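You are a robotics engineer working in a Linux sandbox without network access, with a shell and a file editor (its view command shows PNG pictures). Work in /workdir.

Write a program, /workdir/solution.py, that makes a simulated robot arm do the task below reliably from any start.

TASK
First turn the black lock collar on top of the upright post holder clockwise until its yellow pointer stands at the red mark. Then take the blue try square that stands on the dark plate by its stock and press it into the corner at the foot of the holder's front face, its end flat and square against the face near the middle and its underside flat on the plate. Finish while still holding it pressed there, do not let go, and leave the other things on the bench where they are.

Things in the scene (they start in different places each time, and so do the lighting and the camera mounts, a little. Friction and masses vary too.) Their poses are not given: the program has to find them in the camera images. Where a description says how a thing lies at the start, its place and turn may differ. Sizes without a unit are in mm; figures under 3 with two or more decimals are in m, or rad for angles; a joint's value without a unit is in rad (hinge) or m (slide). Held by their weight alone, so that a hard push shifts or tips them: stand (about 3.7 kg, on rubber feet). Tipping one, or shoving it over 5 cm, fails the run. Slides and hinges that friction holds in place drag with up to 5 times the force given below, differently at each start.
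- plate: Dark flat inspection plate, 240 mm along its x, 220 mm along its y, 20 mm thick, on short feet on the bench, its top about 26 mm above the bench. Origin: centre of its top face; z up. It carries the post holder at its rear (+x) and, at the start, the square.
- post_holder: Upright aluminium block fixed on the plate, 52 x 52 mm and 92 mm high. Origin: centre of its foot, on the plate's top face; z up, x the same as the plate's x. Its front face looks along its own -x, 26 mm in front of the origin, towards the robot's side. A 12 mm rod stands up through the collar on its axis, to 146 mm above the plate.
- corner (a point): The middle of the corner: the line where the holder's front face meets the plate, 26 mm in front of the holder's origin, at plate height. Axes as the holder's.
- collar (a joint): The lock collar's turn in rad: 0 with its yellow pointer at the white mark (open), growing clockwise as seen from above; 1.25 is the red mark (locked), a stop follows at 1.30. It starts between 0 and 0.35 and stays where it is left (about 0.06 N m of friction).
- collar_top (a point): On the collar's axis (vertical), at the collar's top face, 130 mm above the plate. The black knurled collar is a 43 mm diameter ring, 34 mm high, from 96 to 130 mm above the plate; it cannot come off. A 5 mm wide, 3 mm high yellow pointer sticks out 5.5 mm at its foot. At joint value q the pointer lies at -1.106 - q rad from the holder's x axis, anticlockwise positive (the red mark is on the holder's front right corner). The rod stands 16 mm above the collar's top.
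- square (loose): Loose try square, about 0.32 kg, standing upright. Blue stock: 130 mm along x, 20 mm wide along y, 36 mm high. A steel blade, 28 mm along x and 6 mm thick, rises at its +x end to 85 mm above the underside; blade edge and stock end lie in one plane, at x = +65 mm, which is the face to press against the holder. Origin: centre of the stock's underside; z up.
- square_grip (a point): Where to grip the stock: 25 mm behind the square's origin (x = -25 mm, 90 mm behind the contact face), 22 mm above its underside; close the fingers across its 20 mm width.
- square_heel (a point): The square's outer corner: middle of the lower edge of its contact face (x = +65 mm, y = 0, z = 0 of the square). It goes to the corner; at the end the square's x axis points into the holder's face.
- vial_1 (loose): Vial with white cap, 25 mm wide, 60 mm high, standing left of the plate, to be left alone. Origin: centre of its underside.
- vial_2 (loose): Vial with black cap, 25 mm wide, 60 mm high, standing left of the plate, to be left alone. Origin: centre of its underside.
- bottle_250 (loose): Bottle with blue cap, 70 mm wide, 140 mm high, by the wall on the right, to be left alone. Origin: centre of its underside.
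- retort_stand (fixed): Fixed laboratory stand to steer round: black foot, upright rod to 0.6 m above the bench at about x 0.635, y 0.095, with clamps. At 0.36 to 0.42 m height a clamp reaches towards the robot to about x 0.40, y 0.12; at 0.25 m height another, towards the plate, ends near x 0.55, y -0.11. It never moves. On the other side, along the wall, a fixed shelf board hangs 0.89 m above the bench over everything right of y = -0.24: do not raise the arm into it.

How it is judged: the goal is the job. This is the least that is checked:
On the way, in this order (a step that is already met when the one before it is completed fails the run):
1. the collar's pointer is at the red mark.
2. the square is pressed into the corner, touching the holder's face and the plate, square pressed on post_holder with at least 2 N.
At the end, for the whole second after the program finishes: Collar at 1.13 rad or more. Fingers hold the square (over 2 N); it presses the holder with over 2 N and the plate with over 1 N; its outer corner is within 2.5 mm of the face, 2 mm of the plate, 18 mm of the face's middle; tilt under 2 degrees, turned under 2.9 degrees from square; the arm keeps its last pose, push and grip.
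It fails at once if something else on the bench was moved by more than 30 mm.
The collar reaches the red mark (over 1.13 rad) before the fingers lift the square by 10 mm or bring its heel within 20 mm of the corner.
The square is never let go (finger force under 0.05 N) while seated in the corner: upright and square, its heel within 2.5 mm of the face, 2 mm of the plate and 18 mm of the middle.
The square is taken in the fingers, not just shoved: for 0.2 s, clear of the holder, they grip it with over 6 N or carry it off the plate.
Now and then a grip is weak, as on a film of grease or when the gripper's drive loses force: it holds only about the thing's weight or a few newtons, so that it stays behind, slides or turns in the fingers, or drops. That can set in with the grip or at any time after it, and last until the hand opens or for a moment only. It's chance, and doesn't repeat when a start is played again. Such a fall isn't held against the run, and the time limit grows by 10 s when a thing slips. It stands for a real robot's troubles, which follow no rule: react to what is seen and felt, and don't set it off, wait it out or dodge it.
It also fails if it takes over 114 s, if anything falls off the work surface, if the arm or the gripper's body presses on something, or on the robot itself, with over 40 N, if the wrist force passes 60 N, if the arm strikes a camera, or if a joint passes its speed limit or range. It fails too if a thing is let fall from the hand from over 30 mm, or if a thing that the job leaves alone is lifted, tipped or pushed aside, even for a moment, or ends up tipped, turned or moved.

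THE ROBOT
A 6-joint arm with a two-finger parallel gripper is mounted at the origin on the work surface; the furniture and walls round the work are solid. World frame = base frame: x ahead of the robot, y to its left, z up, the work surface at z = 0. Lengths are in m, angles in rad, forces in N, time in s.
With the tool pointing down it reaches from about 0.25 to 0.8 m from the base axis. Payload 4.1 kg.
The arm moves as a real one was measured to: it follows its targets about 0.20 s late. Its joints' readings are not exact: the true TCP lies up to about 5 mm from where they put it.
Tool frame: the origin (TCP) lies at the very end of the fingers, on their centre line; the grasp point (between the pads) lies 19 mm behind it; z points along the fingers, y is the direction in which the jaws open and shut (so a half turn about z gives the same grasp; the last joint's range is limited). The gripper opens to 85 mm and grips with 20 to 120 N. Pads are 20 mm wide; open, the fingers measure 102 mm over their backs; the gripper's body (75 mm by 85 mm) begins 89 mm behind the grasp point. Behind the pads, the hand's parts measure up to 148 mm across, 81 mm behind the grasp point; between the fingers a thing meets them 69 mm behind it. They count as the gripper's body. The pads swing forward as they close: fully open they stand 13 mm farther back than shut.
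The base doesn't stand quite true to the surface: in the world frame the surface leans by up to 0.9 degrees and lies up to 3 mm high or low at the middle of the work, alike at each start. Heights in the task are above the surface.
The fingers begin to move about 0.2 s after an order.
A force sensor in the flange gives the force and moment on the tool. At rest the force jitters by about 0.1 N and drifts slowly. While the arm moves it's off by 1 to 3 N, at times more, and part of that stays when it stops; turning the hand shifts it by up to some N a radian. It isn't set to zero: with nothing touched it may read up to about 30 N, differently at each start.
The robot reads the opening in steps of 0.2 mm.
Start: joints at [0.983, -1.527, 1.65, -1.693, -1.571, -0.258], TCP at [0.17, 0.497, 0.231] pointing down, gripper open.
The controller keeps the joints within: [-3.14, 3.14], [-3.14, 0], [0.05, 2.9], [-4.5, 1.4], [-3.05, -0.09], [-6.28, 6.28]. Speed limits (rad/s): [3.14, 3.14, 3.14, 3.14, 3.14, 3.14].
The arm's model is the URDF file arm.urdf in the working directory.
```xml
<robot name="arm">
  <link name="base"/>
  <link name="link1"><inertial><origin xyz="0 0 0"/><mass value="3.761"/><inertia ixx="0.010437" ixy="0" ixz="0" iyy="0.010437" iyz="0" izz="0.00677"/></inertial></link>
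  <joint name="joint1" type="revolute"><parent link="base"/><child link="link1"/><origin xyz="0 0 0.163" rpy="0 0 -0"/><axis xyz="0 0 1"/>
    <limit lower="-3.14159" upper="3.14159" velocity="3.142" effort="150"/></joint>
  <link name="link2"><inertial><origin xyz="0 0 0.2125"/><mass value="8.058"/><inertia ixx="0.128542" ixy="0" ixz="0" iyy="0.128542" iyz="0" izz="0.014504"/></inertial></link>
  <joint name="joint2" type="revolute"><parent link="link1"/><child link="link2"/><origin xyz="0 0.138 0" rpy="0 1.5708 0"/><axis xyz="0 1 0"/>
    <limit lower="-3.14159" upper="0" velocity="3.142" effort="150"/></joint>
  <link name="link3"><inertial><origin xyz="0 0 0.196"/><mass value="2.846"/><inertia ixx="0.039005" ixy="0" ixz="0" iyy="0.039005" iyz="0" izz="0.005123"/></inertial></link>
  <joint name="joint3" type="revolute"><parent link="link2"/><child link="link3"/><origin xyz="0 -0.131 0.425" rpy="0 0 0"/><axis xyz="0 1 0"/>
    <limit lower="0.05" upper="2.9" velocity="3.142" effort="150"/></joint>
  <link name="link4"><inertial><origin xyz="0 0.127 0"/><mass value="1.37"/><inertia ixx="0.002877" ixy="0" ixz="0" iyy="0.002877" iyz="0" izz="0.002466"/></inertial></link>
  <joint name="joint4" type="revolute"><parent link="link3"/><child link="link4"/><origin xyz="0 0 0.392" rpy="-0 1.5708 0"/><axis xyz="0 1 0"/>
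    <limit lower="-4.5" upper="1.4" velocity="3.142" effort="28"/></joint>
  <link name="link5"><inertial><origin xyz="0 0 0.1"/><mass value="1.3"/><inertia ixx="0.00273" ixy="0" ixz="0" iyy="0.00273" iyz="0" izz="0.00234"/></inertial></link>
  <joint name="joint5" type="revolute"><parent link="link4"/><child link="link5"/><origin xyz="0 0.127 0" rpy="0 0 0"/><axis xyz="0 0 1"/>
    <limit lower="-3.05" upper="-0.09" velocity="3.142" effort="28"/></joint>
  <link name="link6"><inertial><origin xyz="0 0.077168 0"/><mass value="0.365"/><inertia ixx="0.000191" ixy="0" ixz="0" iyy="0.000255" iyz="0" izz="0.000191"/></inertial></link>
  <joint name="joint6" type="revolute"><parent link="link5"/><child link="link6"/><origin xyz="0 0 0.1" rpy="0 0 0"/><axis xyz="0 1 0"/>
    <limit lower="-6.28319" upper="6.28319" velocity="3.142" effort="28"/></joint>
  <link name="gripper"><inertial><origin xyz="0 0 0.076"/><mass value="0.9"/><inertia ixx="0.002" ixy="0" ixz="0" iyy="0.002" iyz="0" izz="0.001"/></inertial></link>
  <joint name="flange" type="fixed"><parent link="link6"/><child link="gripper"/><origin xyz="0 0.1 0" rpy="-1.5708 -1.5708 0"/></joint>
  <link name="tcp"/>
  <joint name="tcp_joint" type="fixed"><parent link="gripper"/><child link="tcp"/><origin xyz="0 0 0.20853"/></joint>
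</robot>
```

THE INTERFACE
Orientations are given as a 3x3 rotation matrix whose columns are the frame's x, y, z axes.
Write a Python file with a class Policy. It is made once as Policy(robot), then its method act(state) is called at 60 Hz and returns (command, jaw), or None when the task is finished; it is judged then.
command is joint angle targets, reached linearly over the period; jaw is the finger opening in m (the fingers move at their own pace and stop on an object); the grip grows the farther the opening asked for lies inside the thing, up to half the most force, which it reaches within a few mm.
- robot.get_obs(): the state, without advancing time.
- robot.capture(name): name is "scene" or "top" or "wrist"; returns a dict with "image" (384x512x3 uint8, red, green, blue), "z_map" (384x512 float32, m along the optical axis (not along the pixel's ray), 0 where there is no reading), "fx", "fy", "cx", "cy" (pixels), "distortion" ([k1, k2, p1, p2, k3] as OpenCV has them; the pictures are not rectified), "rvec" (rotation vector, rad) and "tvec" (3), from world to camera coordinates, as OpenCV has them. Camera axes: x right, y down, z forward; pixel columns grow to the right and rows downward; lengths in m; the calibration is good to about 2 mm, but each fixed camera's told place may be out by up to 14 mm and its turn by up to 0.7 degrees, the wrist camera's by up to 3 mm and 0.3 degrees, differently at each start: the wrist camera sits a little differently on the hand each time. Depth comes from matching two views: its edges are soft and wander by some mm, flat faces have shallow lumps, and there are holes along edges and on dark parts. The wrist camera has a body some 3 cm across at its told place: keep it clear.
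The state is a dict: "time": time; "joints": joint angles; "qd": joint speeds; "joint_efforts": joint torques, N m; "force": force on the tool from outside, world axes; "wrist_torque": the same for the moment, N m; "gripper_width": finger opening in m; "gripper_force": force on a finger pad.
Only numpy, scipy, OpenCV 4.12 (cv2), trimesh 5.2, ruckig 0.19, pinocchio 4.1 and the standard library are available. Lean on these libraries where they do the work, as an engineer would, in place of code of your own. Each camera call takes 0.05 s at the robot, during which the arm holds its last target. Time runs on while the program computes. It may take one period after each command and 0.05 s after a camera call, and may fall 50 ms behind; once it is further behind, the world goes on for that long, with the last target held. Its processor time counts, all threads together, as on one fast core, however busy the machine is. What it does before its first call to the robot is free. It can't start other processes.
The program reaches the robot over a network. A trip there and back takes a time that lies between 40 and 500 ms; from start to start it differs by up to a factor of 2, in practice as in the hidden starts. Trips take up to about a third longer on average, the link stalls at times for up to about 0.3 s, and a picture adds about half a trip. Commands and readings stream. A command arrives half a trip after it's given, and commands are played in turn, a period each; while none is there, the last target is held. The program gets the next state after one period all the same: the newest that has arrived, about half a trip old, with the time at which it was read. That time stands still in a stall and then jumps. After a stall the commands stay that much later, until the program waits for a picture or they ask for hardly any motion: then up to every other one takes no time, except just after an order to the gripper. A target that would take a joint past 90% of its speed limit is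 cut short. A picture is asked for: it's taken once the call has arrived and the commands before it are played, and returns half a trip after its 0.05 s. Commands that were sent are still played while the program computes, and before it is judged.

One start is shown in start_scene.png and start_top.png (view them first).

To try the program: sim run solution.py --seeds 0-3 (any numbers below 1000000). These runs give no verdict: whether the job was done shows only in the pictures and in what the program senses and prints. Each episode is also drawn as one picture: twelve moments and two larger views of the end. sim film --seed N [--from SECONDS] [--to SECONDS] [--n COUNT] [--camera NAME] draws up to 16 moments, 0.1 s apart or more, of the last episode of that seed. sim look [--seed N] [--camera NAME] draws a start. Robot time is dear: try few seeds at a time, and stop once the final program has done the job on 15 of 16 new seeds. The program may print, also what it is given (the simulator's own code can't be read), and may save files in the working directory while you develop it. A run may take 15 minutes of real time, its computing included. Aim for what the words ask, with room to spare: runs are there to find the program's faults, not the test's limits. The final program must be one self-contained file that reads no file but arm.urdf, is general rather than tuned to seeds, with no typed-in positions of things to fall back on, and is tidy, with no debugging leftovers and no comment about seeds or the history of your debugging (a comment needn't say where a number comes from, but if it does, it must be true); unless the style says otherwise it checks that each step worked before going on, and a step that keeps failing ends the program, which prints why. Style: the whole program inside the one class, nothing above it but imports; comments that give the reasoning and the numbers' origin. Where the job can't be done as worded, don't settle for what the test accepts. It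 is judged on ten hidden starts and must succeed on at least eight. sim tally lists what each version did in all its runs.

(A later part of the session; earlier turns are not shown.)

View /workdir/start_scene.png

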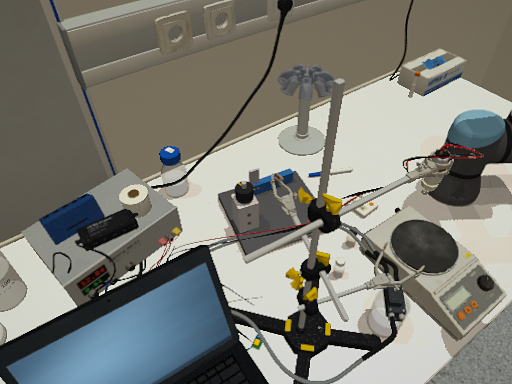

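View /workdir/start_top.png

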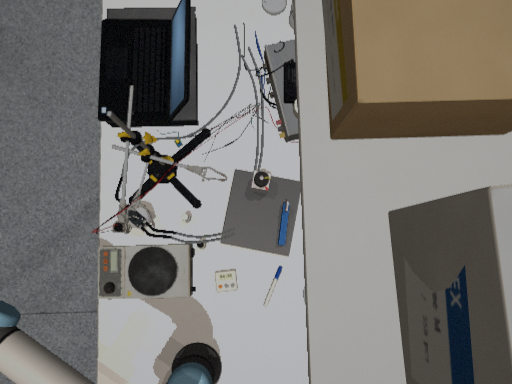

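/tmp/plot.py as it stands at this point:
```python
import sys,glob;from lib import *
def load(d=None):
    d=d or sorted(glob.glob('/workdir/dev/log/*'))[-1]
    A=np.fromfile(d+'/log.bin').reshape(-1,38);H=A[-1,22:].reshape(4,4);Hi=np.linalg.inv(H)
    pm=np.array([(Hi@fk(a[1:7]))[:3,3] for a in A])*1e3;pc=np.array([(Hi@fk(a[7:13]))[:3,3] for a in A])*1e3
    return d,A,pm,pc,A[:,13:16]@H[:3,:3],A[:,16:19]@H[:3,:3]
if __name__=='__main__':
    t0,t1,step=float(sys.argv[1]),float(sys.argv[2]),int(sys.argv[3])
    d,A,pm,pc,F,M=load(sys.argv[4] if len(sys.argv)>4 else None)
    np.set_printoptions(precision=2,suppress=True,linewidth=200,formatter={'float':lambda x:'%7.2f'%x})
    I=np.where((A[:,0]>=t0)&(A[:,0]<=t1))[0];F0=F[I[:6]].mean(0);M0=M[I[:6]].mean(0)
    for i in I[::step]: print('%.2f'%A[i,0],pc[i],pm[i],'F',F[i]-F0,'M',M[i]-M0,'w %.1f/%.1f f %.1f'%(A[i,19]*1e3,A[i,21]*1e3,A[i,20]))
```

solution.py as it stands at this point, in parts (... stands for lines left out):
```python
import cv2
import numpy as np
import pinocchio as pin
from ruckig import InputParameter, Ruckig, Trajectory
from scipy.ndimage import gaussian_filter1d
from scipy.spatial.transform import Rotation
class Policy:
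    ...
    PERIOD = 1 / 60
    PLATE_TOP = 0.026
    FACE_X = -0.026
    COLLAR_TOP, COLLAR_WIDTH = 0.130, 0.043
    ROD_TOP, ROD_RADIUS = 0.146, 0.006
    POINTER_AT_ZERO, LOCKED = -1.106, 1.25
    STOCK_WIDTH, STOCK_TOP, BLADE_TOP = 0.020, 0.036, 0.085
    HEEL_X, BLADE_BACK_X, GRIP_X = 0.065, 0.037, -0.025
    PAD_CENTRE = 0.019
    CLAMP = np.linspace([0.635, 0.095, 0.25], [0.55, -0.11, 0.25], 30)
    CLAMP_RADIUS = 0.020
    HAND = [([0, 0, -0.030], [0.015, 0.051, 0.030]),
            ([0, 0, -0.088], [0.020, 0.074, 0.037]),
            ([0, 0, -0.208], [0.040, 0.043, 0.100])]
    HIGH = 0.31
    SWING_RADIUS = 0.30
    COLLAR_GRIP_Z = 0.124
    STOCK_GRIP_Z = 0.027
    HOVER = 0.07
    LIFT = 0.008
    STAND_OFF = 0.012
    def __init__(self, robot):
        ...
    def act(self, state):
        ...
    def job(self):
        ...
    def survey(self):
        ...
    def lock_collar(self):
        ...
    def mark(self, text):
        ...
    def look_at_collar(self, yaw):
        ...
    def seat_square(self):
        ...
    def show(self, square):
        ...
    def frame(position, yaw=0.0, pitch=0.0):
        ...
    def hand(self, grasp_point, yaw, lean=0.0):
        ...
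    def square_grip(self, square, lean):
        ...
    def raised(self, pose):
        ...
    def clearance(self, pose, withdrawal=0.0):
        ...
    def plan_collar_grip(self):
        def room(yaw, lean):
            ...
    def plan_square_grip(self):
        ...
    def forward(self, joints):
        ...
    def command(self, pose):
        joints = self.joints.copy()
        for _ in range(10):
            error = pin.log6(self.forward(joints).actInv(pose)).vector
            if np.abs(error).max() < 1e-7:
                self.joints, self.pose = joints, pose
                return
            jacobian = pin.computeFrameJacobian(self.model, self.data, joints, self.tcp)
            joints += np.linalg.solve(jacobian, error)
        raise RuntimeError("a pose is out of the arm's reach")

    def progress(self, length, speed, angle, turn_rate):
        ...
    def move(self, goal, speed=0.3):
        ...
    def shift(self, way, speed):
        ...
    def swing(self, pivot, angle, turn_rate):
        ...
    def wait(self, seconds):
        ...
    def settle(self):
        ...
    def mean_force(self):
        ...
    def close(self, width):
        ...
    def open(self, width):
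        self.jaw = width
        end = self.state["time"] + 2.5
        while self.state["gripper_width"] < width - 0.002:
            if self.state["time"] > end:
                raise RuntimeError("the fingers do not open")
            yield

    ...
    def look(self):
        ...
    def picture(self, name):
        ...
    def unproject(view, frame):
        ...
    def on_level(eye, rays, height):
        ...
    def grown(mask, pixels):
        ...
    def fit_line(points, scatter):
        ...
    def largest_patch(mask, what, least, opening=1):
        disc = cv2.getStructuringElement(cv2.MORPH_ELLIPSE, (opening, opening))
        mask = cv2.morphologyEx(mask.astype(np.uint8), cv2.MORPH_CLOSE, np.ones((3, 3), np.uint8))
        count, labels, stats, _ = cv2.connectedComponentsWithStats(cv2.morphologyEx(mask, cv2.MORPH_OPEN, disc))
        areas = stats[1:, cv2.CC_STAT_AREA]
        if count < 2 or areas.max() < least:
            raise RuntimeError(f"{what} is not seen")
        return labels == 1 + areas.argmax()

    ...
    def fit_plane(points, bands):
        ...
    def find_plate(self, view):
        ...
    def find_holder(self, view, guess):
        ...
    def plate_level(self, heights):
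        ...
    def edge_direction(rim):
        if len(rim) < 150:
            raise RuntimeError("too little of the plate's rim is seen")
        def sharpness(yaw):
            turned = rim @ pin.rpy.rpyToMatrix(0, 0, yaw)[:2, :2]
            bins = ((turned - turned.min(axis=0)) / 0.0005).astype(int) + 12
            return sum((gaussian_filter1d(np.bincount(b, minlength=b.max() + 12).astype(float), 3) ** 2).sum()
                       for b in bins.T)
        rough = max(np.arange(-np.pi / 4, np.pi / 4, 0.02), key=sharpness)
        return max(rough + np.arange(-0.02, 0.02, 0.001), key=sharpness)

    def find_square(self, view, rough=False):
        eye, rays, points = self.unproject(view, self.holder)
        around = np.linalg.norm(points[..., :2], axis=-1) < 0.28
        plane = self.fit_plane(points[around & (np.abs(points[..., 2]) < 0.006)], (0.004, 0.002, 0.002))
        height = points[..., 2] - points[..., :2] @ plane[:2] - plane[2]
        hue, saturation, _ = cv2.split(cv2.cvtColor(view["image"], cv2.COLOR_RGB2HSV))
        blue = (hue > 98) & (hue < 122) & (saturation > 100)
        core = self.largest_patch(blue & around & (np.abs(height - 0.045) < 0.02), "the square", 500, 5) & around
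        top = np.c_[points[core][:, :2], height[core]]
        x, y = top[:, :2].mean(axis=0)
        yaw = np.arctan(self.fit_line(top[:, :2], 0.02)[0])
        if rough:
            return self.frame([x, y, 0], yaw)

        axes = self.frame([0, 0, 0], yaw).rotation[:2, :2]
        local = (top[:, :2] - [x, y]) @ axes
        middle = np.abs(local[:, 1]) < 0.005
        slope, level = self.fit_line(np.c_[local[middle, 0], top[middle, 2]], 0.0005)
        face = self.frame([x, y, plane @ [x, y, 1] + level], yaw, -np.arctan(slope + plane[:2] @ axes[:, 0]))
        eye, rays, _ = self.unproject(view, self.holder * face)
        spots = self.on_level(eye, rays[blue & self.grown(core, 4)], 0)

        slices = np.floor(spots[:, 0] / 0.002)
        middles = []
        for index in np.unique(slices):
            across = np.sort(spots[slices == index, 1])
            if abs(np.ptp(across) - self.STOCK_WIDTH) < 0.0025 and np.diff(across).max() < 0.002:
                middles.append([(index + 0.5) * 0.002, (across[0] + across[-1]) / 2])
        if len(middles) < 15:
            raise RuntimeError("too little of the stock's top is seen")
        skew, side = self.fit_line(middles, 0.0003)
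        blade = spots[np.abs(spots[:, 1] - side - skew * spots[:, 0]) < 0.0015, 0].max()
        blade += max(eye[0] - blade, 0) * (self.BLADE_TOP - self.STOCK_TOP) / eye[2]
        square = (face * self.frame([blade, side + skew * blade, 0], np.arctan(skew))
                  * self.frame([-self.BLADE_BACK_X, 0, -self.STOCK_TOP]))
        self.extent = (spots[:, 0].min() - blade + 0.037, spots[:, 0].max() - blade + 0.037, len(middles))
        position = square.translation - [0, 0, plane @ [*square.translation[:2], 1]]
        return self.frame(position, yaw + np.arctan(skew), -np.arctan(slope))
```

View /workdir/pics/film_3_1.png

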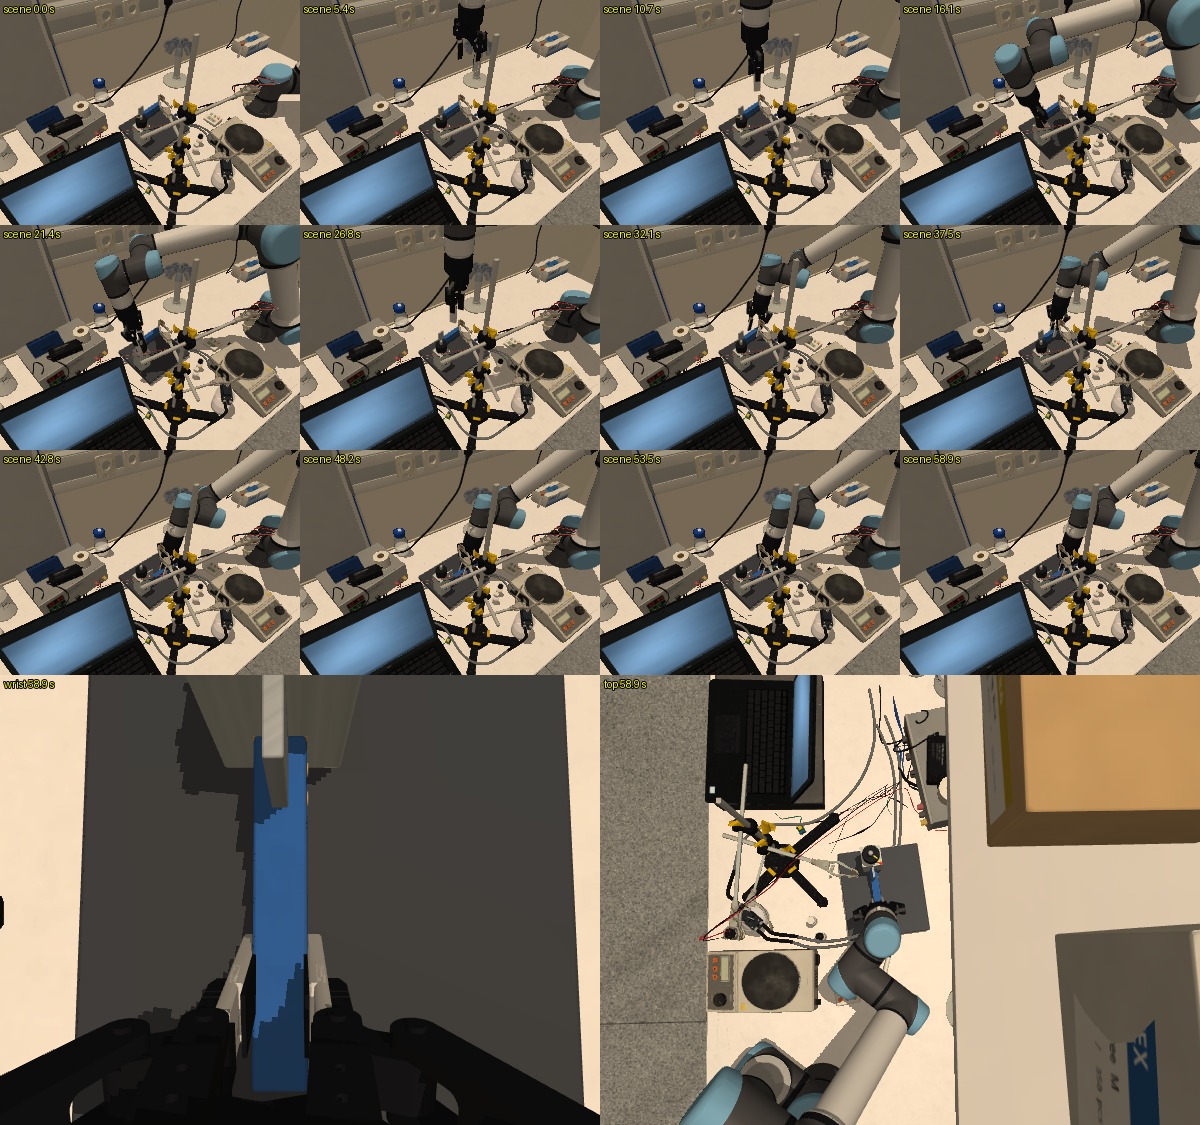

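```bash
cd /tmp; cat > k.py <<'E'
from plot import *
np.set_printoptions(precision=4,suppress=True,linewidth=160)
d,A,pm,pc,F,M=load()
def m(a,b): return A[(A[:,0]>a)&(A[:,0]<b)].mean(0)
rows=[]
for z,l in [((16.3,17.4),(18.1,19.0)),((42.6,42.95),(46.5,47.8)),((42.6,42.95),(54.5,57)),((32.8,34),(34.6,35.3)),((32.8,34),(37,37.6))]:
    a,b=m(*z),m(*l);q=b[1:7]
    dq=(b[1:7]-b[7:13])-(a[1:7]-a[7:13]);W=b[13:19]-a[13:19]
    J=pin.computeFrameJacobian(model,data,q,model.getFrameId('gripper'),pin.LOCAL_WORLD_ALIGNED)
    tau=J.T@W;print('tau',tau,'dq mrad',dq*1e3,'K',tau/dq);rows.append((tau,dq))
T=np.array([r[0] for r in rows]);D=np.array([r[1] for r in rows]);Kj=(T*T).sum(0)/(T*D).sum(0);print(Kj)
q=m(54.5,57)[1:7];H=A[-1,22:].reshape(4,4)
J=H[:3,:3].T@pin.computeFrameJacobian(model,data,q,fid,pin.LOCAL_WORLD_ALIGNED)[:3]
C=J@np.diag(1/Kj)@J.T*1e3;print(C, np.linalg.inv(C))
print(C@np.array([-17,4,20.7]),C@np.array([-1.9,.9,9.3]))
ims=[]
for f in sorted(glob.glob(d+'/shot*.pkl'))[1:]:
    ims.append(pickle.load(open(f,'rb'))['image'][...,::-1])
while len(ims)%3: ims.append(ims[0]*0)
cv2.imwrite('/tmp/a.png',np.vstack([np.hstack(ims[i:i+3]) for i in range(0,len(ims),3)]))
E
python k.py
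```

View /tmp/a.png

```text
tau [-0.7511 -4.303  -3.2853 -0.5029 -0.9118 -0.0051] dq mrad [-0.1592 -0.7567 -0.5434 -0.5376 -0.6504 -0.1826] K [4718.9019 5686.7575 6045.9038  935.48   1401.9662   28.107 ]
tau [ 0.1182 -4.2371 -2.9664 -0.9158  0.5809  0.0016] dq mrad [ 0.0154 -0.7163 -0.5092 -0.778   0.3729  0.0085] K [7683.8105 5915.6562 5825.4146 1177.082  1557.8245  193.197 ]
tau [-1.5654 -7.5311 -0.2627  1.376  -1.5755 -0.0153] dq mrad [-0.2798 -1.4221 -0.2455  0.3149 -0.9464 -0.0262] K [5595.3294 5295.6543 1069.8153 4369.4556 1664.7011  585.1899]
tau [-0.0867 -1.9851 -1.0875 -0.1785  0.1858 -0.0049] dq mrad [-0.0083 -0.3383 -0.1983 -0.2204  0.1313 -0.005 ] K [10466.9327  5867.7699  5485.4187   810.0215  1414.5688   993.16  ]
tau [-0.0174  2.6101  2.0349  0.7486 -0.5069  0.0102] dq mrad [-0.0127  0.3928  0.3069  0.4468 -0.317   0.0035] K [1369.1477 6644.4111 6629.8331 1675.472  1599.1599 2872.072 ]
[5419.6681 5558.8993 5948.2742 1998.4336 1586.0176  277.5721]
[[ 0.0794  0.002   0.0594]
 [ 0.002   0.1214 -0.0451]
 [ 0.0594 -0.0451  0.091 ]] [[ 32.6243 -10.352  -26.4225]
 [-10.352   13.382   13.3864]
 [-26.4225  13.3864  34.8625]]
[-0.112  -0.4819  0.6939] [ 0.4035 -0.314   0.6931]
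```

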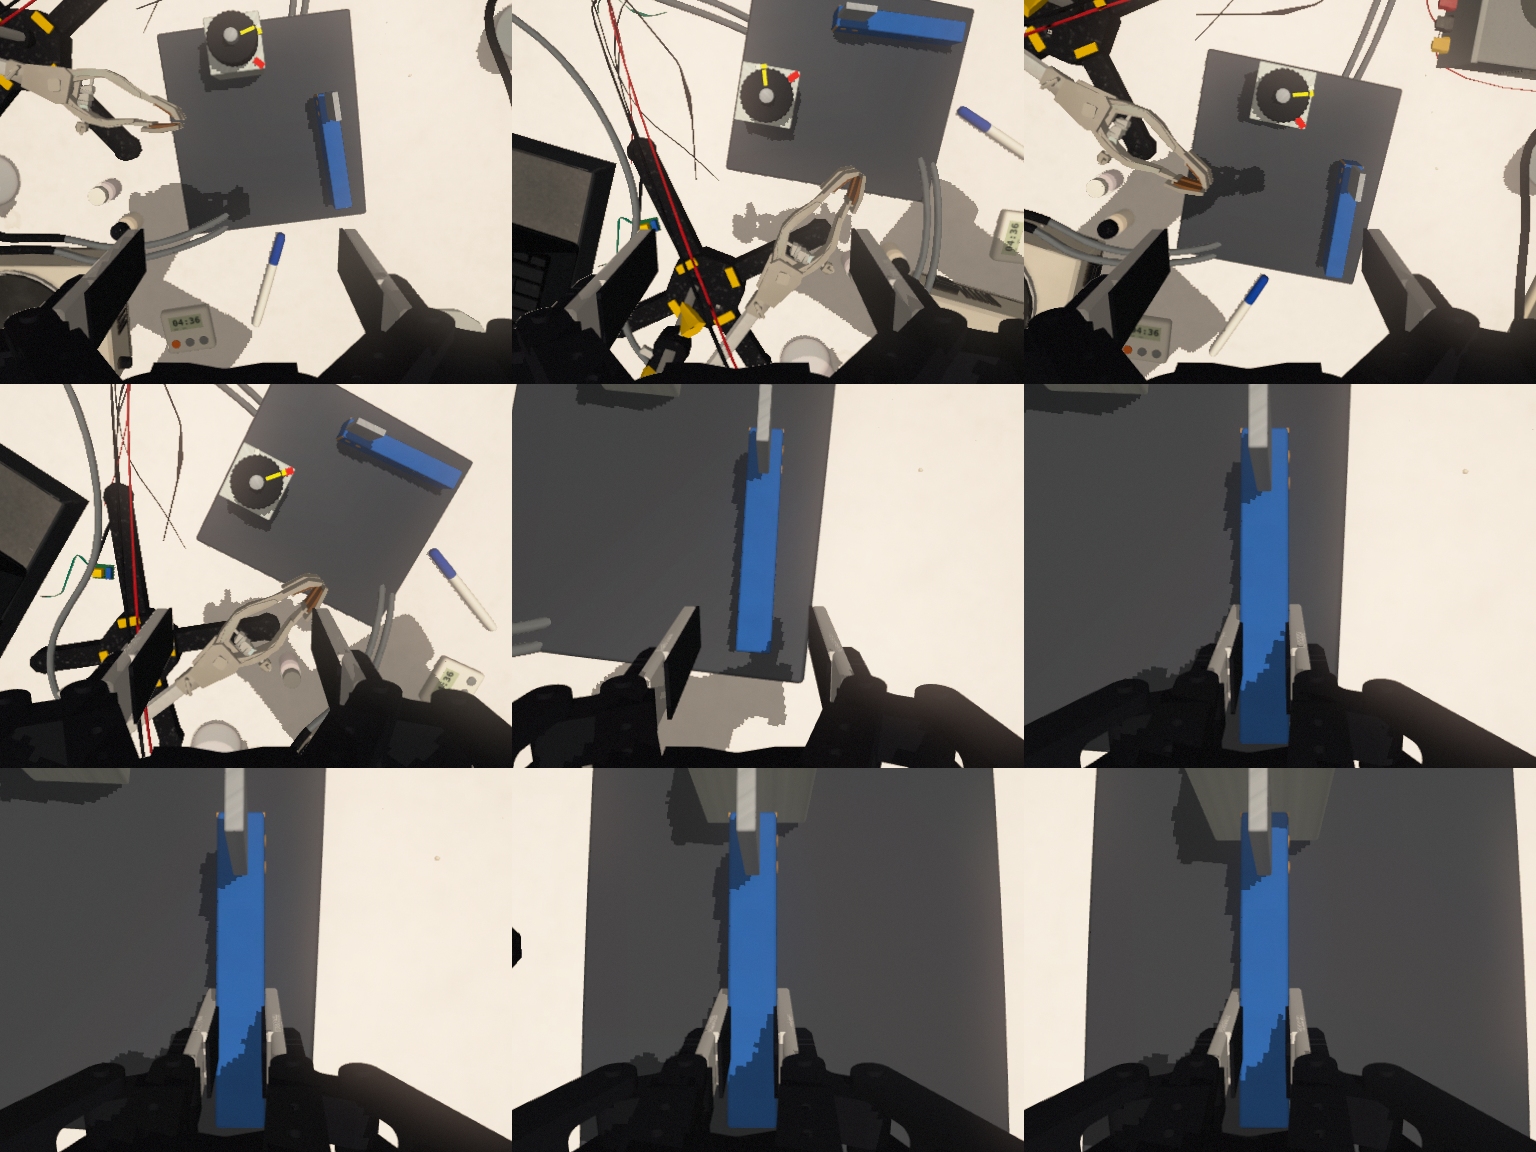

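```bash
cd /workdir && cat > solution.py <<'E'
import cv2
import numpy as np
import pinocchio as pin
from ruckig import InputParameter, Ruckig, Trajectory
from scipy.ndimage import gaussian_filter1d


class Policy:
    """Lock the holder's collar, then press the try square into the corner and hold it there.

    The top camera only tells where to point the wrist camera. That one measures everything else,
    because it shares the joints' errors with the fingers. The last millimetres are found by touch.

    The job is a generator that yields once per control period. A step that cannot be completed
    raises RuntimeError, which ends the program with the arm holding still. Units are m, rad, N
    and s. Poses of the square are in the holder's frame, poses of the hand in the world's.
    """

    PERIOD = 1 / 60
    TRIES = 4  # for each of the two grips, since a weak one is cured by opening and gripping anew

    # Sizes from the task description.
    PLATE_TOP = 0.026
    FACE_X = -0.026
    COLLAR_TOP, COLLAR_WIDTH = 0.130, 0.043
    ROD_TOP = 0.146
    POINTER_AT_ZERO, LOCKED = -1.106, 1.25
    STOCK_WIDTH, STOCK_TOP, BLADE_TOP = 0.020, 0.036, 0.085
    HEEL_X, BLADE_BACK_X, GRIP_X = 0.065, 0.037, -0.025
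    PAD_CENTRE = 0.019

    # The stand's low clamp, the one obstacle that comes close to the work, as a row of balls from
    # the rod to the tip that the task gives. Its jaws are 37 mm wide in the wrist camera's depth
    # map. The row ends 15 mm early, so that the last ball reaches just past the tip.
    CLAMP = np.linspace([0.635, 0.095, 0.25], [0.556, -0.096, 0.25], 30)
    CLAMP_RADIUS = 0.020
    CLAMP_MARGIN = 0.015  # three times the 5 mm that the TCP may be off
    # Boxes (centre, half size) round the fingers, their linkage, and the body with the wrist.
    HAND = [([0, 0, -0.030], [0.015, 0.051, 0.030]),
            ([0, 0, -0.088], [0.020, 0.074, 0.037]),
            ([0, 0, -0.208], [0.040, 0.043, 0.100])]
    HIGH = 0.32  # travel height of the fingertips: 50 mm over the low clamp, far below the shelf
    SWING_RADIUS = 0.30  # keeps the hand 70 mm inside the high clamp, whose tip is at 0.42 m

    # Heights of the pads' centre over the plate, allowing for the camera's 3 mm error.
    COLLAR_GRIP_Z = 0.124  # fingertips 6 mm over the pointer at the collar's foot
    STOCK_GRIP_Z = 0.027  # 5 mm over the task's grip point: the tips must never rest on the plate
    HOVER = 0.07  # from this far back the whole stock is in the picture
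    LIFT = 0.006  # so low that a square which slips out can neither fall far nor topple
    STAND_OFF = 0.012  # gap to the face at the end of the carry
    TOUCH_GAP = 0.003  # gap to the face from which the hand feels its way

    # Final force on the square, along the holder's axes. With both parts equal, friction at one
    # contact cannot take over the other's load, and 12 N is a third of the stand's weight.
    PUSH = np.array([12.0, 0.0, -12.0])
    # Measured by pressing on the plate and holder: N m/rad for the joints, m/N for the fingers.
    JOINT_STIFFNESS = np.array([6000, 6000, 6000, 1500, 1500, 1500])
    FINGER_GIVE = 1.5e-5
    FIRM_GRIP = 40.0  # a sound grip reads 60 N
    FORCE_LIMIT = 45.0  # twice what the job needs, so more than this is a collision

    def __init__(self, robot):
        self.robot = robot
        self.model = pin.buildModelFromUrdf("arm.urdf")
        self.data = self.model.createData()
        self.tcp = self.model.getFrameId("tcp")
        self.state = robot.get_obs()
        self.force_zero = np.array(self.state["force"])
        self.joints = np.array(self.state["joints"])  # joints, pose and jaw are the last command
        self.pose = self.forward(self.joints)
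        self.jaw = 0.085
        self.holder = None
        self.camera_place = None  # of the wrist camera, in the tool frame
        self.camera_shift = np.zeros(3)  # correction to that place
        self.pixel_rays = {}
        self.steps = self.job()

    def act(self, state):
        self.state = state
        try:
            if np.linalg.norm(state["force"] - self.force_zero) > self.FORCE_LIMIT:
                raise RuntimeError("the hand has run into something")
            next(self.steps)
        except StopIteration:
            return None
        except RuntimeError as reason:
            print(f"Stopped: {reason}.")
            return None
        return self.joints, self.jaw

    # ---------------------------------------------------------------------------------- the job

    def job(self):
        square = yield from self.survey()
        yield from self.lock_collar()
        yield from self.seat_square(square)

    def survey(self):
        """Go round the retort stand to above the plate; find the holder and, roughly, the square."""
        plate = self.find_plate(self.picture("top"))
        start = np.arctan2(self.pose.translation[1], self.pose.translation[0])
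        down = self.hand([0, 0, 0], 0).rotation
        tucked = pin.SE3(down, np.array([self.SWING_RADIUS, 0, self.HIGH]))
        yield from self.move(self.frame([0, 0, 0], start) * tucked)
        yield from self.swing(pin.SE3.Identity(), np.arctan2(plate[1], plate[0]) - start, 1.0)
        yield from self.move(pin.SE3(down, np.array([*plate[:2], self.HIGH])))

        def find_both(view):
            self.holder = self.find_holder(view, self.level_with_plate(view, plate))
            return self.find_stock(view)[0]
        return (yield from self.observe(find_both))

    def lock_collar(self):
        yaw, lean = self.plan_collar_grip()
        angle = yield from self.centre_on_collar(yaw)
        opening = self.COLLAR_WIDTH + 0.020
        for _ in range(self.TRIES):
            turn = self.LOCKED - angle
            grip = self.holder * self.hand([0, 0, self.COLLAR_GRIP_Z], yaw + turn / 2, lean)
            self.jaw = opening
            yield from self.move(self.raised(grip))
            yield from self.move(self.backed(grip, 0.05))
            yield from self.move(grip, 0.06)
            if (yield from self.close(self.COLLAR_WIDTH)):
                yield from self.swing(self.holder, -turn, 0.5)
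                yield from self.settle()
            yield from self.open(opening)
            yield from self.move(self.raised(self.pose))
            angle = yield from self.look_at_collar(yaw - 0.5)
            if angle > self.LOCKED - 0.06:  # the pointer then still covers the mark's middle
                print(f"The collar is locked at {angle:.2f} rad.")
                return
            print(f"The collar has only reached {angle:.2f} rad.")
        raise RuntimeError("the collar does not turn to the red mark")

    def centre_on_collar(self, yaw):
        """Find the collar's axis free of the camera's mounting error; return the collar's angle.

        That error turns with the hand and the collar does not, so two looks a quarter turn apart
        tell them apart. Left in, its 3 mm would load the stiff arm with some 50 N in the turn.
        """
        first_angle = yield from self.look_at_collar(yaw - np.pi / 4)
        first_axis, first_hand = self.holder.translation.copy(), self.pose.rotation.copy()
        second_angle = yield from self.look_at_collar(yaw + np.pi / 4)
        self.camera_shift[:2] = np.linalg.solve((self.pose.rotation - first_hand)[:2, :2],
                                                (first_axis - self.holder.translation)[:2])
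        if np.linalg.norm(self.camera_shift) > 0.008:  # 3 mm and 0.3 degrees explain about 5 mm
            raise RuntimeError("two looks at the collar disagree")
        self.holder.translation += self.pose.rotation @ self.camera_shift
        return (first_angle + second_angle) / 2

    def look_at_collar(self, yaw):
        """Measure holder and pointer from straight above, where heights cause no parallax."""
        pose = self.holder * self.hand([0, 0, self.HIGH - self.PLATE_TOP + self.PAD_CENTRE], yaw)
        yield from self.move(pose * self.frame([*-self.camera_place[:2], 0]))

        def find_both(view):
            self.holder = self.find_holder(view, self.holder.translation)
            return self.find_pointer(view)
        return (yield from self.observe(find_both))

    def seat_square(self, square):
        lean = self.plan_square_grip(square)
        hover = self.backed(self.square_grip(square, lean), self.HOVER)
        self.jaw = opening = self.STOCK_WIDTH + 0.030
        yield from self.move(self.raised(hover))
        for _ in range(self.TRIES):
            yield from self.move(hover)
            square = yield from self.observe(self.find_square)
            yield from self.move(self.square_grip(square, lean), 0.08)
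            trouble = yield from self.take_and_press()
            if not trouble:
                return
            print(f"Putting the square down again: {trouble}.")
            yield from self.put_down()
            yield from self.open(opening)
            hover = self.backed(self.pose, self.HOVER)
        raise RuntimeError("the square cannot be seated")

    def take_and_press(self):
        """Grip, carry and press the square. Returns what went wrong, or None once it is seated."""
        if not (yield from self.close(self.STOCK_WIDTH)):
            return "the grip is weak"
        yield from self.shift([0, 0, self.LIFT], 0.03)
        square = yield from self.observe(self.find_square)
        if not self.is_carried(square):
            return "it slipped when lifted"

        # A heel that starts level with the holder is drawn back first, to miss the holder's side.
        goal = self.facing_holder(square, self.STAND_OFF, self.LIFT)
        ahead = self.heel(square)[0] + self.STAND_OFF
        if ahead > 0.002:
            yield from self.shift([-ahead, 0, 0], 0.08)
        yield from self.move(goal, 0.08)
        square = yield from self.observe(self.find_square)
        if not self.is_carried(square):
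            return "it slipped when carried"

        # Plate first, then face: sliding on the plate leaves no friction at the face to hold it up.
        # 5 N is more than the square's weight, and 7 N over twice its drag along the plate.
        height = square.translation[2]
        yield from self.move(self.facing_holder(square, self.TOUCH_GAP, height), 0.02)
        yield from self.tare()
        if not (yield from self.creep([0, 0, -1], 5.0, height + 0.0015)):
            return "it does not bear on the plate"
        if not (yield from self.creep([1, 0, 0], 7.0, 2 * self.TOUCH_GAP)):
            return "it does not bear on the holder"
        if not (yield from self.trim_push()):
            return "the push does not build up"
        return (yield from self.check_seated())

    def is_carried(self, square):
        """A slipping square sinks, or dips its nose, since the blade makes it front-heavy."""
        pitch = pin.rpy.matrixToRpy(square.rotation)[1]
        return self.grip_is_firm() and square.translation[2] > self.LIFT / 2 and abs(pitch) < np.radians(1.5)

    def check_seated(self):
        square = yield from self.observe(self.find_square)
        heel = self.heel(square)
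        _, pitch, yaw = np.degrees(pin.rpy.matrixToRpy(square.rotation))
        pads = self.holder.actInv(self.backed(self.forward(self.state["joints"]), self.PAD_CENTRE))
        push = yield from self.mean_push()
        # The angles are held to about half the task's limits. Within those, a square that bears on
        # the face has its heel there too, so along x the camera only has to rule out a gross error.
        if np.any(np.abs(heel) > [0.004, 0.006, 0.0015]) or abs(pitch) > 1.0 or abs(yaw) > 1.5:
            return "it sits askew"
        if pads.translation[2] < self.STOCK_GRIP_Z - 0.003:
            return "the fingers have slid down the stock"
        if not self.grip_is_firm() or min(push[0], -push[2]) < 7.0:
            return "the push has faded"
        print(f"The square is seated: heel {np.round(1000 * heel, 1)} mm from the corner, tilt {pitch:.1f} and "
              f"turn {yaw:.1f} degrees, {push[0]:.1f} N on the holder and {-push[2]:.1f} N on the plate.")
        return None

    def put_down(self):
        """Stand the square on the plate, out of the corner, where it must never be let go."""
        square = yield from self.observe(self.find_square)
        # Straight back as a rule. If the grip is too weak to drag it, a finger pushes it aside.
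        for way in ([-self.STAND_OFF, 0, 0.002], [0, -0.030, 0]):
            if self.is_in_corner(square):
                yield from self.shift(way, 0.03)
                square = yield from self.observe(self.find_square)
        if self.is_in_corner(square):
            raise RuntimeError("the square does not come out of the corner to be gripped anew")
        gap = square.translation[2] - self.HEEL_X * abs(square.rotation[2, 0])
        if gap > 0.001:
            yield from self.tare()
            yield from self.creep([0, 0, -1], 2.0, gap)

    def is_in_corner(self, square):
        heel = self.heel(square)
        return heel[0] > -0.006 and abs(heel[1]) < 0.022  # the task's 2.5 and 18 mm, with room

    # --------------------------------------------------------------------------------- planning

    @staticmethod
    def frame(position, yaw=0.0, pitch=0.0):
        return pin.SE3(pin.rpy.rpyToMatrix(0.0, pitch, yaw), np.array(position, float))

    def hand(self, pads, yaw, lean=0.0):
        """TCP pose with the pads' centre at `pads`, the camera's side towards `yaw`.

        A lean tips the hand that way about its jaw axis, which leaves the pads' faces upright.
        """
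        centre = pin.SE3(pin.rpy.rpyToMatrix(np.pi, lean, yaw), np.array(pads, float))
        return centre * self.frame([0, 0, self.PAD_CENTRE])

    def backed(self, pose, distance):
        return pose * self.frame([0, 0, -distance])

    def raised(self, pose):
        return self.backed(pose, (pose.translation[2] - self.HIGH) / pose.rotation[2, 2])

    def heel(self, square):
        """Where the square's heel is, seen from the corner."""
        return square.act(np.array([self.HEEL_X, 0, 0])) - [self.FACE_X, 0, 0]

    def square_grip(self, square, lean):
        standing = self.frame([*square.translation[:2], 0], pin.rpy.matrixToRpy(square.rotation)[2])
        return self.holder * standing * self.hand([self.GRIP_X, 0, self.STOCK_GRIP_Z], 0, lean)

    def facing_holder(self, square, gap, height):
        """Hand pose that brings the held square level and square in front of the face's middle."""
        wanted = self.frame([self.FACE_X - gap - self.HEEL_X, 0, height])
        return self.holder * wanted * (self.holder * square).actInv(self.pose)

    def clearance(self, pose, withdrawal):
        """Least gap between the clamp and the hand as it backs away from `pose` along its axis."""
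        reach = self.camera_place[0]
        camera = (self.camera_place - [reach / 2, 0, 0], [reach / 2 + 0.02, 0.02, 0.02])  # and its mount
        sweep = np.array([0, 0, withdrawal / 2])
        balls = (self.CLAMP - pose.translation) @ pose.rotation + sweep
        return min(np.linalg.norm(np.maximum(np.abs(balls - centre) - half - sweep, 0), axis=1).min()
                   for centre, half in [*self.HAND, camera]) - self.CLAMP_RADIUS

    def least_lean(self, options):
        """Pick from (clearance, ...) options, sorted by lean, the first with room or else the best.

        Lean is kept small because leaning back lowers the forearm towards the things on the bench.
        """
        best = max(options, key=lambda option: min(option[0], self.CLAMP_MARGIN))
        if best[0] <= 0:
            raise RuntimeError("no grip clears the stand's clamp")
        return best[1:]

    def plan_collar_grip(self):
        """Yaw half way through the turn, and lean; the camera is on the side away from the clamp."""
        def option(yaw, lean):
            grips = [self.hand([0, 0, self.COLLAR_GRIP_Z], yaw + part * self.LOCKED, lean)
                     for part in np.linspace(-0.5, 0.5, 5)]
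            return min(self.clearance(self.holder * grip, self.HIGH) for grip in grips), yaw, lean
        return self.least_lean([max(option(yaw, lean) for yaw in np.linspace(-1.5, -0.3, 5))
                                for lean in np.linspace(0, 0.5, 6)])

    def plan_square_grip(self, square):
        """Backward lean for picking the square up and for seating it, or regripping it there."""
        seated = self.frame([self.FACE_X - self.HEEL_X, 0, 0])
        return self.least_lean([(min(self.clearance(self.square_grip(square, lean), self.HIGH),
                                     self.clearance(self.square_grip(seated, lean), self.HOVER)), lean)
                                for lean in np.linspace(0, -0.5, 6)])[0]

    # ----------------------------------------------------------------------------------- motion

    def forward(self, joints):
        pin.framesForwardKinematics(self.model, self.data, np.asarray(joints))
        return self.data.oMf[self.tcp].copy()

    def command(self, pose):
        """Make `pose` the target. Newton steps from the last target keep the arm's posture."""
        joints = self.joints.copy()
        for _ in range(10):
            error = pin.log6(self.forward(joints).actInv(pose)).vector
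            if np.abs(error).max() < 1e-7:
                self.joints, self.pose = joints, pose
                return
            joints += np.linalg.solve(pin.computeFrameJacobian(self.model, self.data, joints, self.tcp), error)
        raise RuntimeError("a pose is out of the arm's reach")

    def progress(self, length, speed, angle, turn_rate):
        """Share of a path done after each period, at up to 0.7 m/s^2 and 3 rad/s^2."""
        limits = InputParameter(1)
        limits.current_position, limits.target_position = [0.0], [1.0]
        limits.max_velocity = [1 / max(length / speed, angle / turn_rate, 0.01)]
        limits.max_acceleration = [1 / max(length / 0.7, angle / 3.0, 0.01)]
        limits.max_jerk = [6 * limits.max_acceleration[0]]
        profile = Trajectory(1)
        Ruckig(1).calculate(limits, profile)
        times = np.linspace(0, profile.duration, int(profile.duration / self.PERIOD) + 2)
        return [profile.at_time(time)[0][0] for time in times[1:]]

    def move(self, goal, speed=0.3):
        start = self.pose
        way = goal.translation - start.translation
        turn = pin.log3(start.rotation.T @ goal.rotation)
        for share in self.progress(np.linalg.norm(way), speed, np.linalg.norm(turn), 1.2):
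            self.command(pin.SE3(start.rotation @ pin.exp3(share * turn), start.translation + share * way))
            yield

    def shift(self, way, speed):
        """Move by `way`, given along the holder's axes."""
        yield from self.move(self.frame(self.holder.rotation @ way) * self.pose, speed)

    def swing(self, pivot, angle, turn_rate):
        """Turn the hand about the z axis of the frame `pivot`."""
        arm = pivot.actInv(self.pose)
        for share in self.progress(abs(angle) * np.hypot(*arm.translation[:2]), 0.3, abs(angle), turn_rate):
            self.command(pivot * self.frame([0, 0, 0], share * angle) * arm)
            yield

    def wait(self, seconds):
        """Wait by the robot's clock, so that a stall of the link does not count as waiting."""
        end = self.state["time"] + seconds
        while self.state["time"] < end:
            yield

    def settle(self):
        """Wait for the arm to arrive. Under load it stays 1 to 2 mrad short, hence the time limit."""
        end = self.state["time"] + 1.3
        while self.state["time"] < end and np.abs(self.state["joints"] - self.joints).max() > 0.0015:
            yield
        yield from self.wait(0.15)

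    def close(self, width):
        """Close gently, to 10 mm inside the thing for the full force. Is it firmly held?"""
        yield from self.settle()
        for jaw in np.linspace(self.jaw, width - 0.010, 60):
            self.jaw = jaw
            yield
        end = self.state["time"] + 1.5
        while self.state["time"] < end and not self.grip_is_firm():
            yield
        yield from self.wait(0.25)
        # At full force the opening reads 3 to 4 mm less than the thing's width.
        return self.grip_is_firm() and abs(self.state["gripper_width"] + 0.003 - width) < 0.004

    def grip_is_firm(self):
        return self.state["gripper_force"] > self.FIRM_GRIP

    def open(self, width):
        self.jaw = width
        end = self.state["time"] + 3.0
        while self.state["gripper_width"] < width - 0.002:
            if self.state["time"] > end:
                raise RuntimeError("the fingers do not open")
            yield

    # ------------------------------------------------------------------------------------ touch

    def push(self):
        """Force that the hand exerts, along the holder's axes."""
        return (self.force_zero - self.state["force"]) @ self.holder.rotation

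    def mean_push(self):
        readings = []
        for _ in self.wait(0.15):
            yield
            readings.append(self.push())
        return np.mean(readings, axis=0)

    def tare(self):
        """Zero the force at rest and just before it is needed, since fast moves leave an offset."""
        yield from self.settle()
        self.force_zero = self.force_zero - self.holder.rotation @ (yield from self.mean_push())

    def creep(self, direction, force, reach):
        """Advance until `force` is felt. False if that has not happened within `reach`.

        Contact is 13 to 19 N/mm stiff and is felt about half a second late. So the target never
        leads the measured position by over 0.7 mm, which caps the force however slow the link is.
        """
        way = self.holder.rotation @ direction
        start, origin = self.pose, self.forward(self.state["joints"]).translation
        end = self.state["time"] + 2.0 + reach / 0.0006  # half the usual pace
        sent = 0.0
        while self.push() @ direction < force:
            gone = (self.forward(self.state["joints"]).translation - origin) @ way
            if gone > reach or self.state["time"] > end:
                return False
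            sent = np.clip(gone + 0.0007, sent, sent + 0.002 * self.PERIOD)
            self.command(self.frame(sent * way) * start)
            yield
        return True

    def trim_push(self):
        """Bring the force to PUSH. The arm's springs couple the axes, so steps go through them."""
        jacobian = self.holder.rotation.T @ pin.computeFrameJacobian(
            self.model, self.data, self.joints, self.tcp, pin.LOCAL_WORLD_ALIGNED)[:3]
        give = jacobian / self.JOINT_STIFFNESS @ jacobian.T + self.FINGER_GIVE * np.eye(3)
        for _ in range(5):
            yield from self.wait(0.7)  # a round trip and the arm's lag
            error = self.PUSH - (yield from self.mean_push())
            if np.abs(error[[0, 2]]).max() < 2.5:
                return True
            # Past half a millimetre the fingers would only be sliding on the stock.
            yield from self.shift(np.clip(0.8 * give @ error, -0.0005, 0.0005), 0.005)
        return False

    # ------------------------------------------------------------------------------- perception

    def observe(self, find):
        """Apply `find` to a wrist picture taken at rest, and to a second one if it fails."""
        yield from self.settle()
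        try:
            return find(self.picture("wrist"))
        except RuntimeError:
            return find(self.picture("wrist"))

    def picture(self, name):
        shot = self.robot.capture(name)
        self.state = self.robot.get_obs()
        rows, columns = shot["z_map"].shape
        if name not in self.pixel_rays:
            matrix = np.array([[shot["fx"], 0, shot["cx"]], [0, shot["fy"], shot["cy"]], [0, 0, 1]])
            pixels = np.dstack(np.meshgrid(np.arange(columns), np.arange(rows))).astype(np.float32)
            flat = cv2.undistortPoints(pixels.reshape(-1, 1, 2), matrix, np.array(shot["distortion"]))
            self.pixel_rays[name] = np.dstack([flat.reshape(rows, columns, 2), np.ones((rows, columns))])
        camera = pin.SE3(pin.exp3(np.array(shot["rvec"])), np.array(shot["tvec"])).inverse()
        if name == "wrist":
            self.camera_place = self.pose.actInv(camera).translation.copy()
            camera.translation += self.pose.rotation @ self.camera_shift
        return {"image": shot["image"], "camera": camera, "rays": self.pixel_rays[name],
                "depth": np.where(shot["z_map"] > 0, shot["z_map"], np.nan)}

    @staticmethod
    def unproject(view, frame):
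        """The camera's place, and each pixel's ray and point (NaN in holes), in `frame`."""
        camera = frame.actInv(view["camera"])
        eye, rays = camera.translation.copy(), view["rays"] @ camera.rotation.T
        return eye, rays, eye + rays * view["depth"][..., None]

    @staticmethod
    def on_level(eye, rays, height):
        """Where rays meet a level plane: outlines are sharp in colour, but not in depth."""
        return eye[:2] + rays[..., :2] * ((height - eye[2]) / rays[..., 2])[..., None]

    @staticmethod
    def radius(points):
        return np.hypot(points[..., 0], points[..., 1])

    @staticmethod
    def coloured(view, hues):
        """Strongly coloured pixels within a range of OpenCV hues, whether lit or in shadow."""
        hsv = cv2.cvtColor(view["image"], cv2.COLOR_RGB2HSV)
        return cv2.inRange(hsv, (hues[0], 90, 25), (hues[1], 255, 255)) > 0

    @staticmethod
    def grown(mask, pixels):
        return cv2.dilate(mask.astype(np.uint8), np.ones((2 * pixels + 1,) * 2, np.uint8)) > 0

    @staticmethod
    def largest_patch(mask, what, least, width):
        """Largest patch of `mask` once small holes are filled and parts under `width` pixels cut."""
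        mask = mask.astype(np.uint8)
        for operation, size in ((cv2.MORPH_CLOSE, width // 2 | 1), (cv2.MORPH_OPEN, width)):
            mask = cv2.morphologyEx(mask, operation, cv2.getStructuringElement(cv2.MORPH_ELLIPSE, (size, size)))
        count, labels, stats, _ = cv2.connectedComponentsWithStats(mask)
        areas = stats[1:, cv2.CC_STAT_AREA]
        if count < 2 or areas.max() < least:
            raise RuntimeError(f"{what} is not seen")
        return labels == 1 + areas.argmax()

    @staticmethod
    def fit_line(points, scatter):
        """Robust line through 2D points, as its slope and its value at x = 0."""
        run, rise, x, y = cv2.fitLine(np.float32(points), cv2.DIST_HUBER, scatter, 1e-5, 1e-4).ravel().tolist()
        return rise / run, y - x * rise / run

    @staticmethod
    def fit_plane(points, bands):
        """(a, b, c) of a nearly level plane z = a x + b y + c, dropping outliers band by band."""
        if len(points) < 1000:
            raise RuntimeError("too little of the plate or the bench is seen")
        points = points[::len(points) // 4000 + 1]
        design = np.c_[points[:, :2], np.ones(len(points))]
        plane = np.array([0, 0, np.median(points[:, 2])])
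        for band in bands:
            near = np.abs(points[:, 2] - design @ plane) < band
            plane = np.linalg.lstsq(design[near], points[near, 2], rcond=None)[0]
        return plane

    def find_plate(self, view):
        """Middle of what the top camera sees of the plate: the shelf may hide half of it."""
        points = self.unproject(view, pin.SE3.Identity())[2]
        low = (self.radius(points) > 0.15) & (self.radius(points) < 0.85) & (np.abs(points[..., 2]) < 0.06)
        bench = self.fit_plane(points[low], (0.015, 0.010, 0.007, 0.007))
        height = points[..., 2] - points[..., :2] @ bench[:2] - bench[2]
        plate = self.largest_patch(low & (np.abs(height - self.PLATE_TOP) < 0.012), "the plate", 800, 15)
        return np.nanmedian(points[plate], axis=0)

    def level_with_plate(self, view, point):
        """Correct the height of a point on the plate, which the top camera may miss by 14 mm."""
        points = self.unproject(view, self.frame(point))[2]
        near = (self.radius(points) < 0.05) & (np.abs(points[..., 2]) < 0.04)
        return point + [0, 0, self.fit_plane(points[near], (0.005,))[2]]

    def find_holder(self, view, guess):
        """Pose of the holder, given a point on the plate's top, at its middle or under the holder."""
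        # Tilt and height come from the plate's top.
        points = self.unproject(view, self.frame(guess))[2]
        level = (self.radius(points) < 0.26) & (np.abs(points[..., 2]) < 0.008)
        plate = self.largest_patch(level, "the plate", 8000, 15)
        a, b, c = self.fit_plane(points[plate & level], (0.005, 0.003, 0.002))
        top = pin.SE3(pin.exp3(np.array([b, -a, 0])), guess + [0, 0, c])
        eye, rays, points = self.unproject(view, top)

        # Yaw comes from the plate's rim, which is parallel to the holder and four times as long.
        edges = cv2.Canny(cv2.cvtColor(view["image"], cv2.COLOR_RGB2GRAY), 40, 100, L2gradient=True) > 0
        bench = points[..., 2] < -0.7 * self.PLATE_TOP
        yaw = self.rim_direction(self.on_level(eye, rays[edges & self.grown(plate, 5) & self.grown(bench, 5)], 0))

        # The axis comes from the collar's height, then finely from the bright rod on the black collar.
        tall = (points[..., 2] > self.COLLAR_TOP - 0.008) & (points[..., 2] < self.ROD_TOP + 0.004)
        collar = self.largest_patch(tall & (self.radius(points) < 0.18), "the collar", 800, 11)
        axis = self.on_level(eye, rays[collar], self.COLLAR_TOP).mean(axis=0)
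        spots = self.on_level(eye, rays, self.ROD_TOP)
        inner = self.radius(spots - axis) < 0.014  # the rod fills 18 % of this circle
        shade = view["image"][..., 2]  # in the blue channel the yellow stripe is dark too
        rod = self.largest_patch(inner & (shade > np.percentile(shade[inner], (40, 92)).mean()), "the rod", 80, 5)
        return top * self.frame([*spots[rod].mean(axis=0), 0], yaw)

    @staticmethod
    def rim_direction(rim):
        """The yaw, within 45 degrees of straight ahead, that lines the rim up with the axes."""
        if len(rim) < 150:
            raise RuntimeError("too little of the plate's rim is seen")

        def sharpness(yaw):
            turned = rim @ pin.rpy.rpyToMatrix(0, 0, yaw)[:2, :2]
            bins = ((turned - turned.min(axis=0)) / 0.0005).astype(int)
            counts = [np.pad(np.bincount(column), 12).astype(float) for column in bins.T]
            return sum((gaussian_filter1d(count, 3) ** 2).sum() for count in counts)
        rough = max(np.arange(-np.pi / 4, np.pi / 4, 0.02), key=sharpness)
        return max(rough + np.arange(-0.02, 0.02, 0.001), key=sharpness)

    def find_pointer(self, view):
        """The collar's angle, from the pointer and the yellow stripe over it on the collar's top."""
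        eye, rays, _ = self.unproject(view, self.holder)
        spots = self.on_level(eye, rays, self.COLLAR_TOP)
        yellow = self.coloured(view, (20, 42)) & (self.radius(spots) < 0.026)
        x, y = spots[self.largest_patch(yellow, "the pointer", 20, 3)].mean(axis=0)
        return self.POINTER_AT_ZERO - np.arctan2(y, x)

    def find_stock(self, view):
        """Rough pose of the square; also the stock's top as mask and points, and the plate's plane.

        Heights are taken from the plate in the same picture, so they carry no error of the arm's.
        """
        points = self.unproject(view, self.holder)[2]
        around = self.radius(points) < 0.28
        plane = self.fit_plane(points[around & (np.abs(points[..., 2]) < 0.006)], (0.004, 0.002, 0.002))
        points[..., 2] -= points[..., :2] @ plane[:2] + plane[2]
        # The other blue things, such as the pen and the bottle's cap, are lower or higher.
        seen = self.coloured(view, (98, 122)) & around & (np.abs(points[..., 2] - self.STOCK_TOP - 0.007) < 0.017)
        stock = self.largest_patch(seen, "the square", 500, 7)
        top = points[stock & seen]
        yaw = np.arctan(self.fit_line(top[:, :2], self.STOCK_WIDTH)[0])
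        return self.frame([*top[:, :2].mean(axis=0), 0], yaw), stock, top, plane

    def find_square(self, view):
        """Pose of the square from close above, held or free. The pads or the plate keep its roll zero."""
        rough, stock, top, plane = self.find_stock(view)

        # Height and pitch come from the depth along the middle of the stock's top.
        top = (top - rough.translation) @ rough.rotation
        slope, level = self.fit_line(top[np.abs(top[:, 1]) < 0.005][:, [0, 2]], 0.0005)
        face = rough * self.frame([0, 0, level], 0, -np.arctan(slope))
        plate = pin.SE3(pin.exp3(np.array([plane[1], -plane[0], 0])), np.array([0, 0, plane[2]]))
        eye, rays, _ = self.unproject(view, self.holder * plate * face)
        spots = self.on_level(eye, rays[self.coloured(view, (98, 122)) & self.grown(stock, 4)], 0)

        # The centre line runs through the middles of those 2 mm slices that show the whole width.
        slices = np.floor(spots[:, 0] / 0.002)
        middles = []
        for index in np.unique(slices):
            across = np.sort(spots[slices == index, 1])
            if abs(np.ptp(across) - self.STOCK_WIDTH) < 0.0025 and np.diff(across).max() < 0.002:
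                middles.append([(index + 0.5) * 0.002, (across[0] + across[-1]) / 2])
        if len(middles) < 15:
            raise RuntimeError("too little of the stock's top is seen")
        skew, side = self.fit_line(middles, 0.0003)

        # The stock's ends may be out of view, so the mark along it is where the blade cuts off the
        # blue. From ahead of that place the blade's top hides a little more.
        blade = spots[np.abs(spots[:, 1] - side - skew * spots[:, 0]) < 0.0015, 0].max()
        blade += max(eye[0] - blade, 0) * (self.BLADE_TOP - self.STOCK_TOP) / eye[2]
        return (face * self.frame([blade, side + skew * blade, 0], np.arctan(skew))
                * self.frame([-self.BLADE_BACK_X, 0, -self.STOCK_TOP]))
E
cat > /tmp/off2.py <<'E'
import sys,os,time,glob;sys.path.insert(0,'/workdir');os.chdir('/workdir')
import pickle,numpy as np,pinocchio as pin
from solution import Policy
np.set_printoptions(precision=2,suppress=True,linewidth=150)
class R:
    def capture(s,n): return s.c
    def get_obs(s): return dict(force=np.zeros(3),joints=np.array([0.983, -1.527, 1.65, -1.693, -1.571, -0.258]),time=0)
for d in sorted(glob.glob('/workdir/dev/log/*'))[int(sys.argv[1]):]:
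    print(d);r=R();p=Policy(r)
    for i,f in enumerate(sorted(glob.glob(d+'/shot*.pkl'))):
        c=r.c=pickle.load(open(f,'rb'));p.pose=p.forward(c['q']);p.camera_shift=c['shift'];v=p.picture(c['name']);t=time.process_time()
        fmt=lambda T:(T.translation*1e3,np.degrees(pin.rpy.matrixToRpy(T.rotation)))
        try:
            if i==0: pl=p.find_plate(v);print(pl*1e3)
            elif i==1: p.holder=p.find_holder(v,p.level_with_plate(v,pl));sq=p.find_stock(v)[0];print(*fmt(p.holder),*fmt(sq),'cam',p.camera_place*1e3,'plans',np.round(p.plan_collar_grip(),2),round(p.plan_square_grip(sq),2))
            elif p.pose.translation[2]>0.25: p.holder=p.find_holder(v,p.holder.translation);print('%.1f'%c['t'],*fmt(p.holder),round(p.find_pointer(v),3),c['shift']*1e3)
            else: p.holder=pin.SE3(c['holder']);print('%.1f'%c['t'],'  sq',*fmt(p.find_square(v)))
        except RuntimeError as e: print(i,'ERR',e)
E
OMP_NUM_THREADS=1 python /tmp/off2.py 0
```

```text
/workdir/dev/log/1799217286815465186
[ 500.52 -153.42   16.85]
[ 610.62 -138.75   18.59] [-0.02  0.68  7.31] [-133.05  -91.77    0.  ] [ 0.  -0.   5.9] cam [  64.35    6.34 -187.39] plans [-0.9  0.3] -0.1
8.8 [ 613.29 -137.71   18.4 ] [-0.08  0.66  7.25] 0.216 [0. 0. 0.]
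12.0 [ 610.29 -139.97   18.54] [-0.12  0.82  7.31] 0.208 [0. 0. 0.]
26.3 [ 612.76 -140.1    18.36] [-0.02  0.7   7.31] 1.248 [2.28 1.12 0.  ]
30.4   sq [-119.21  -92.19   -0.  ] [-0.   -0.09  3.27]
35.4   sq [-119.42  -92.69   -0.08] [-0.   -0.04  3.38]
37.1   sq [-119.88  -92.34    6.95] [0.   0.2  3.35]
40.4   sq [-103.07   -0.06    8.72] [0.  0.  0.1]
57.0   sq [-90.27  -0.55  -0.05] [-0.   -0.1   0.14]
```

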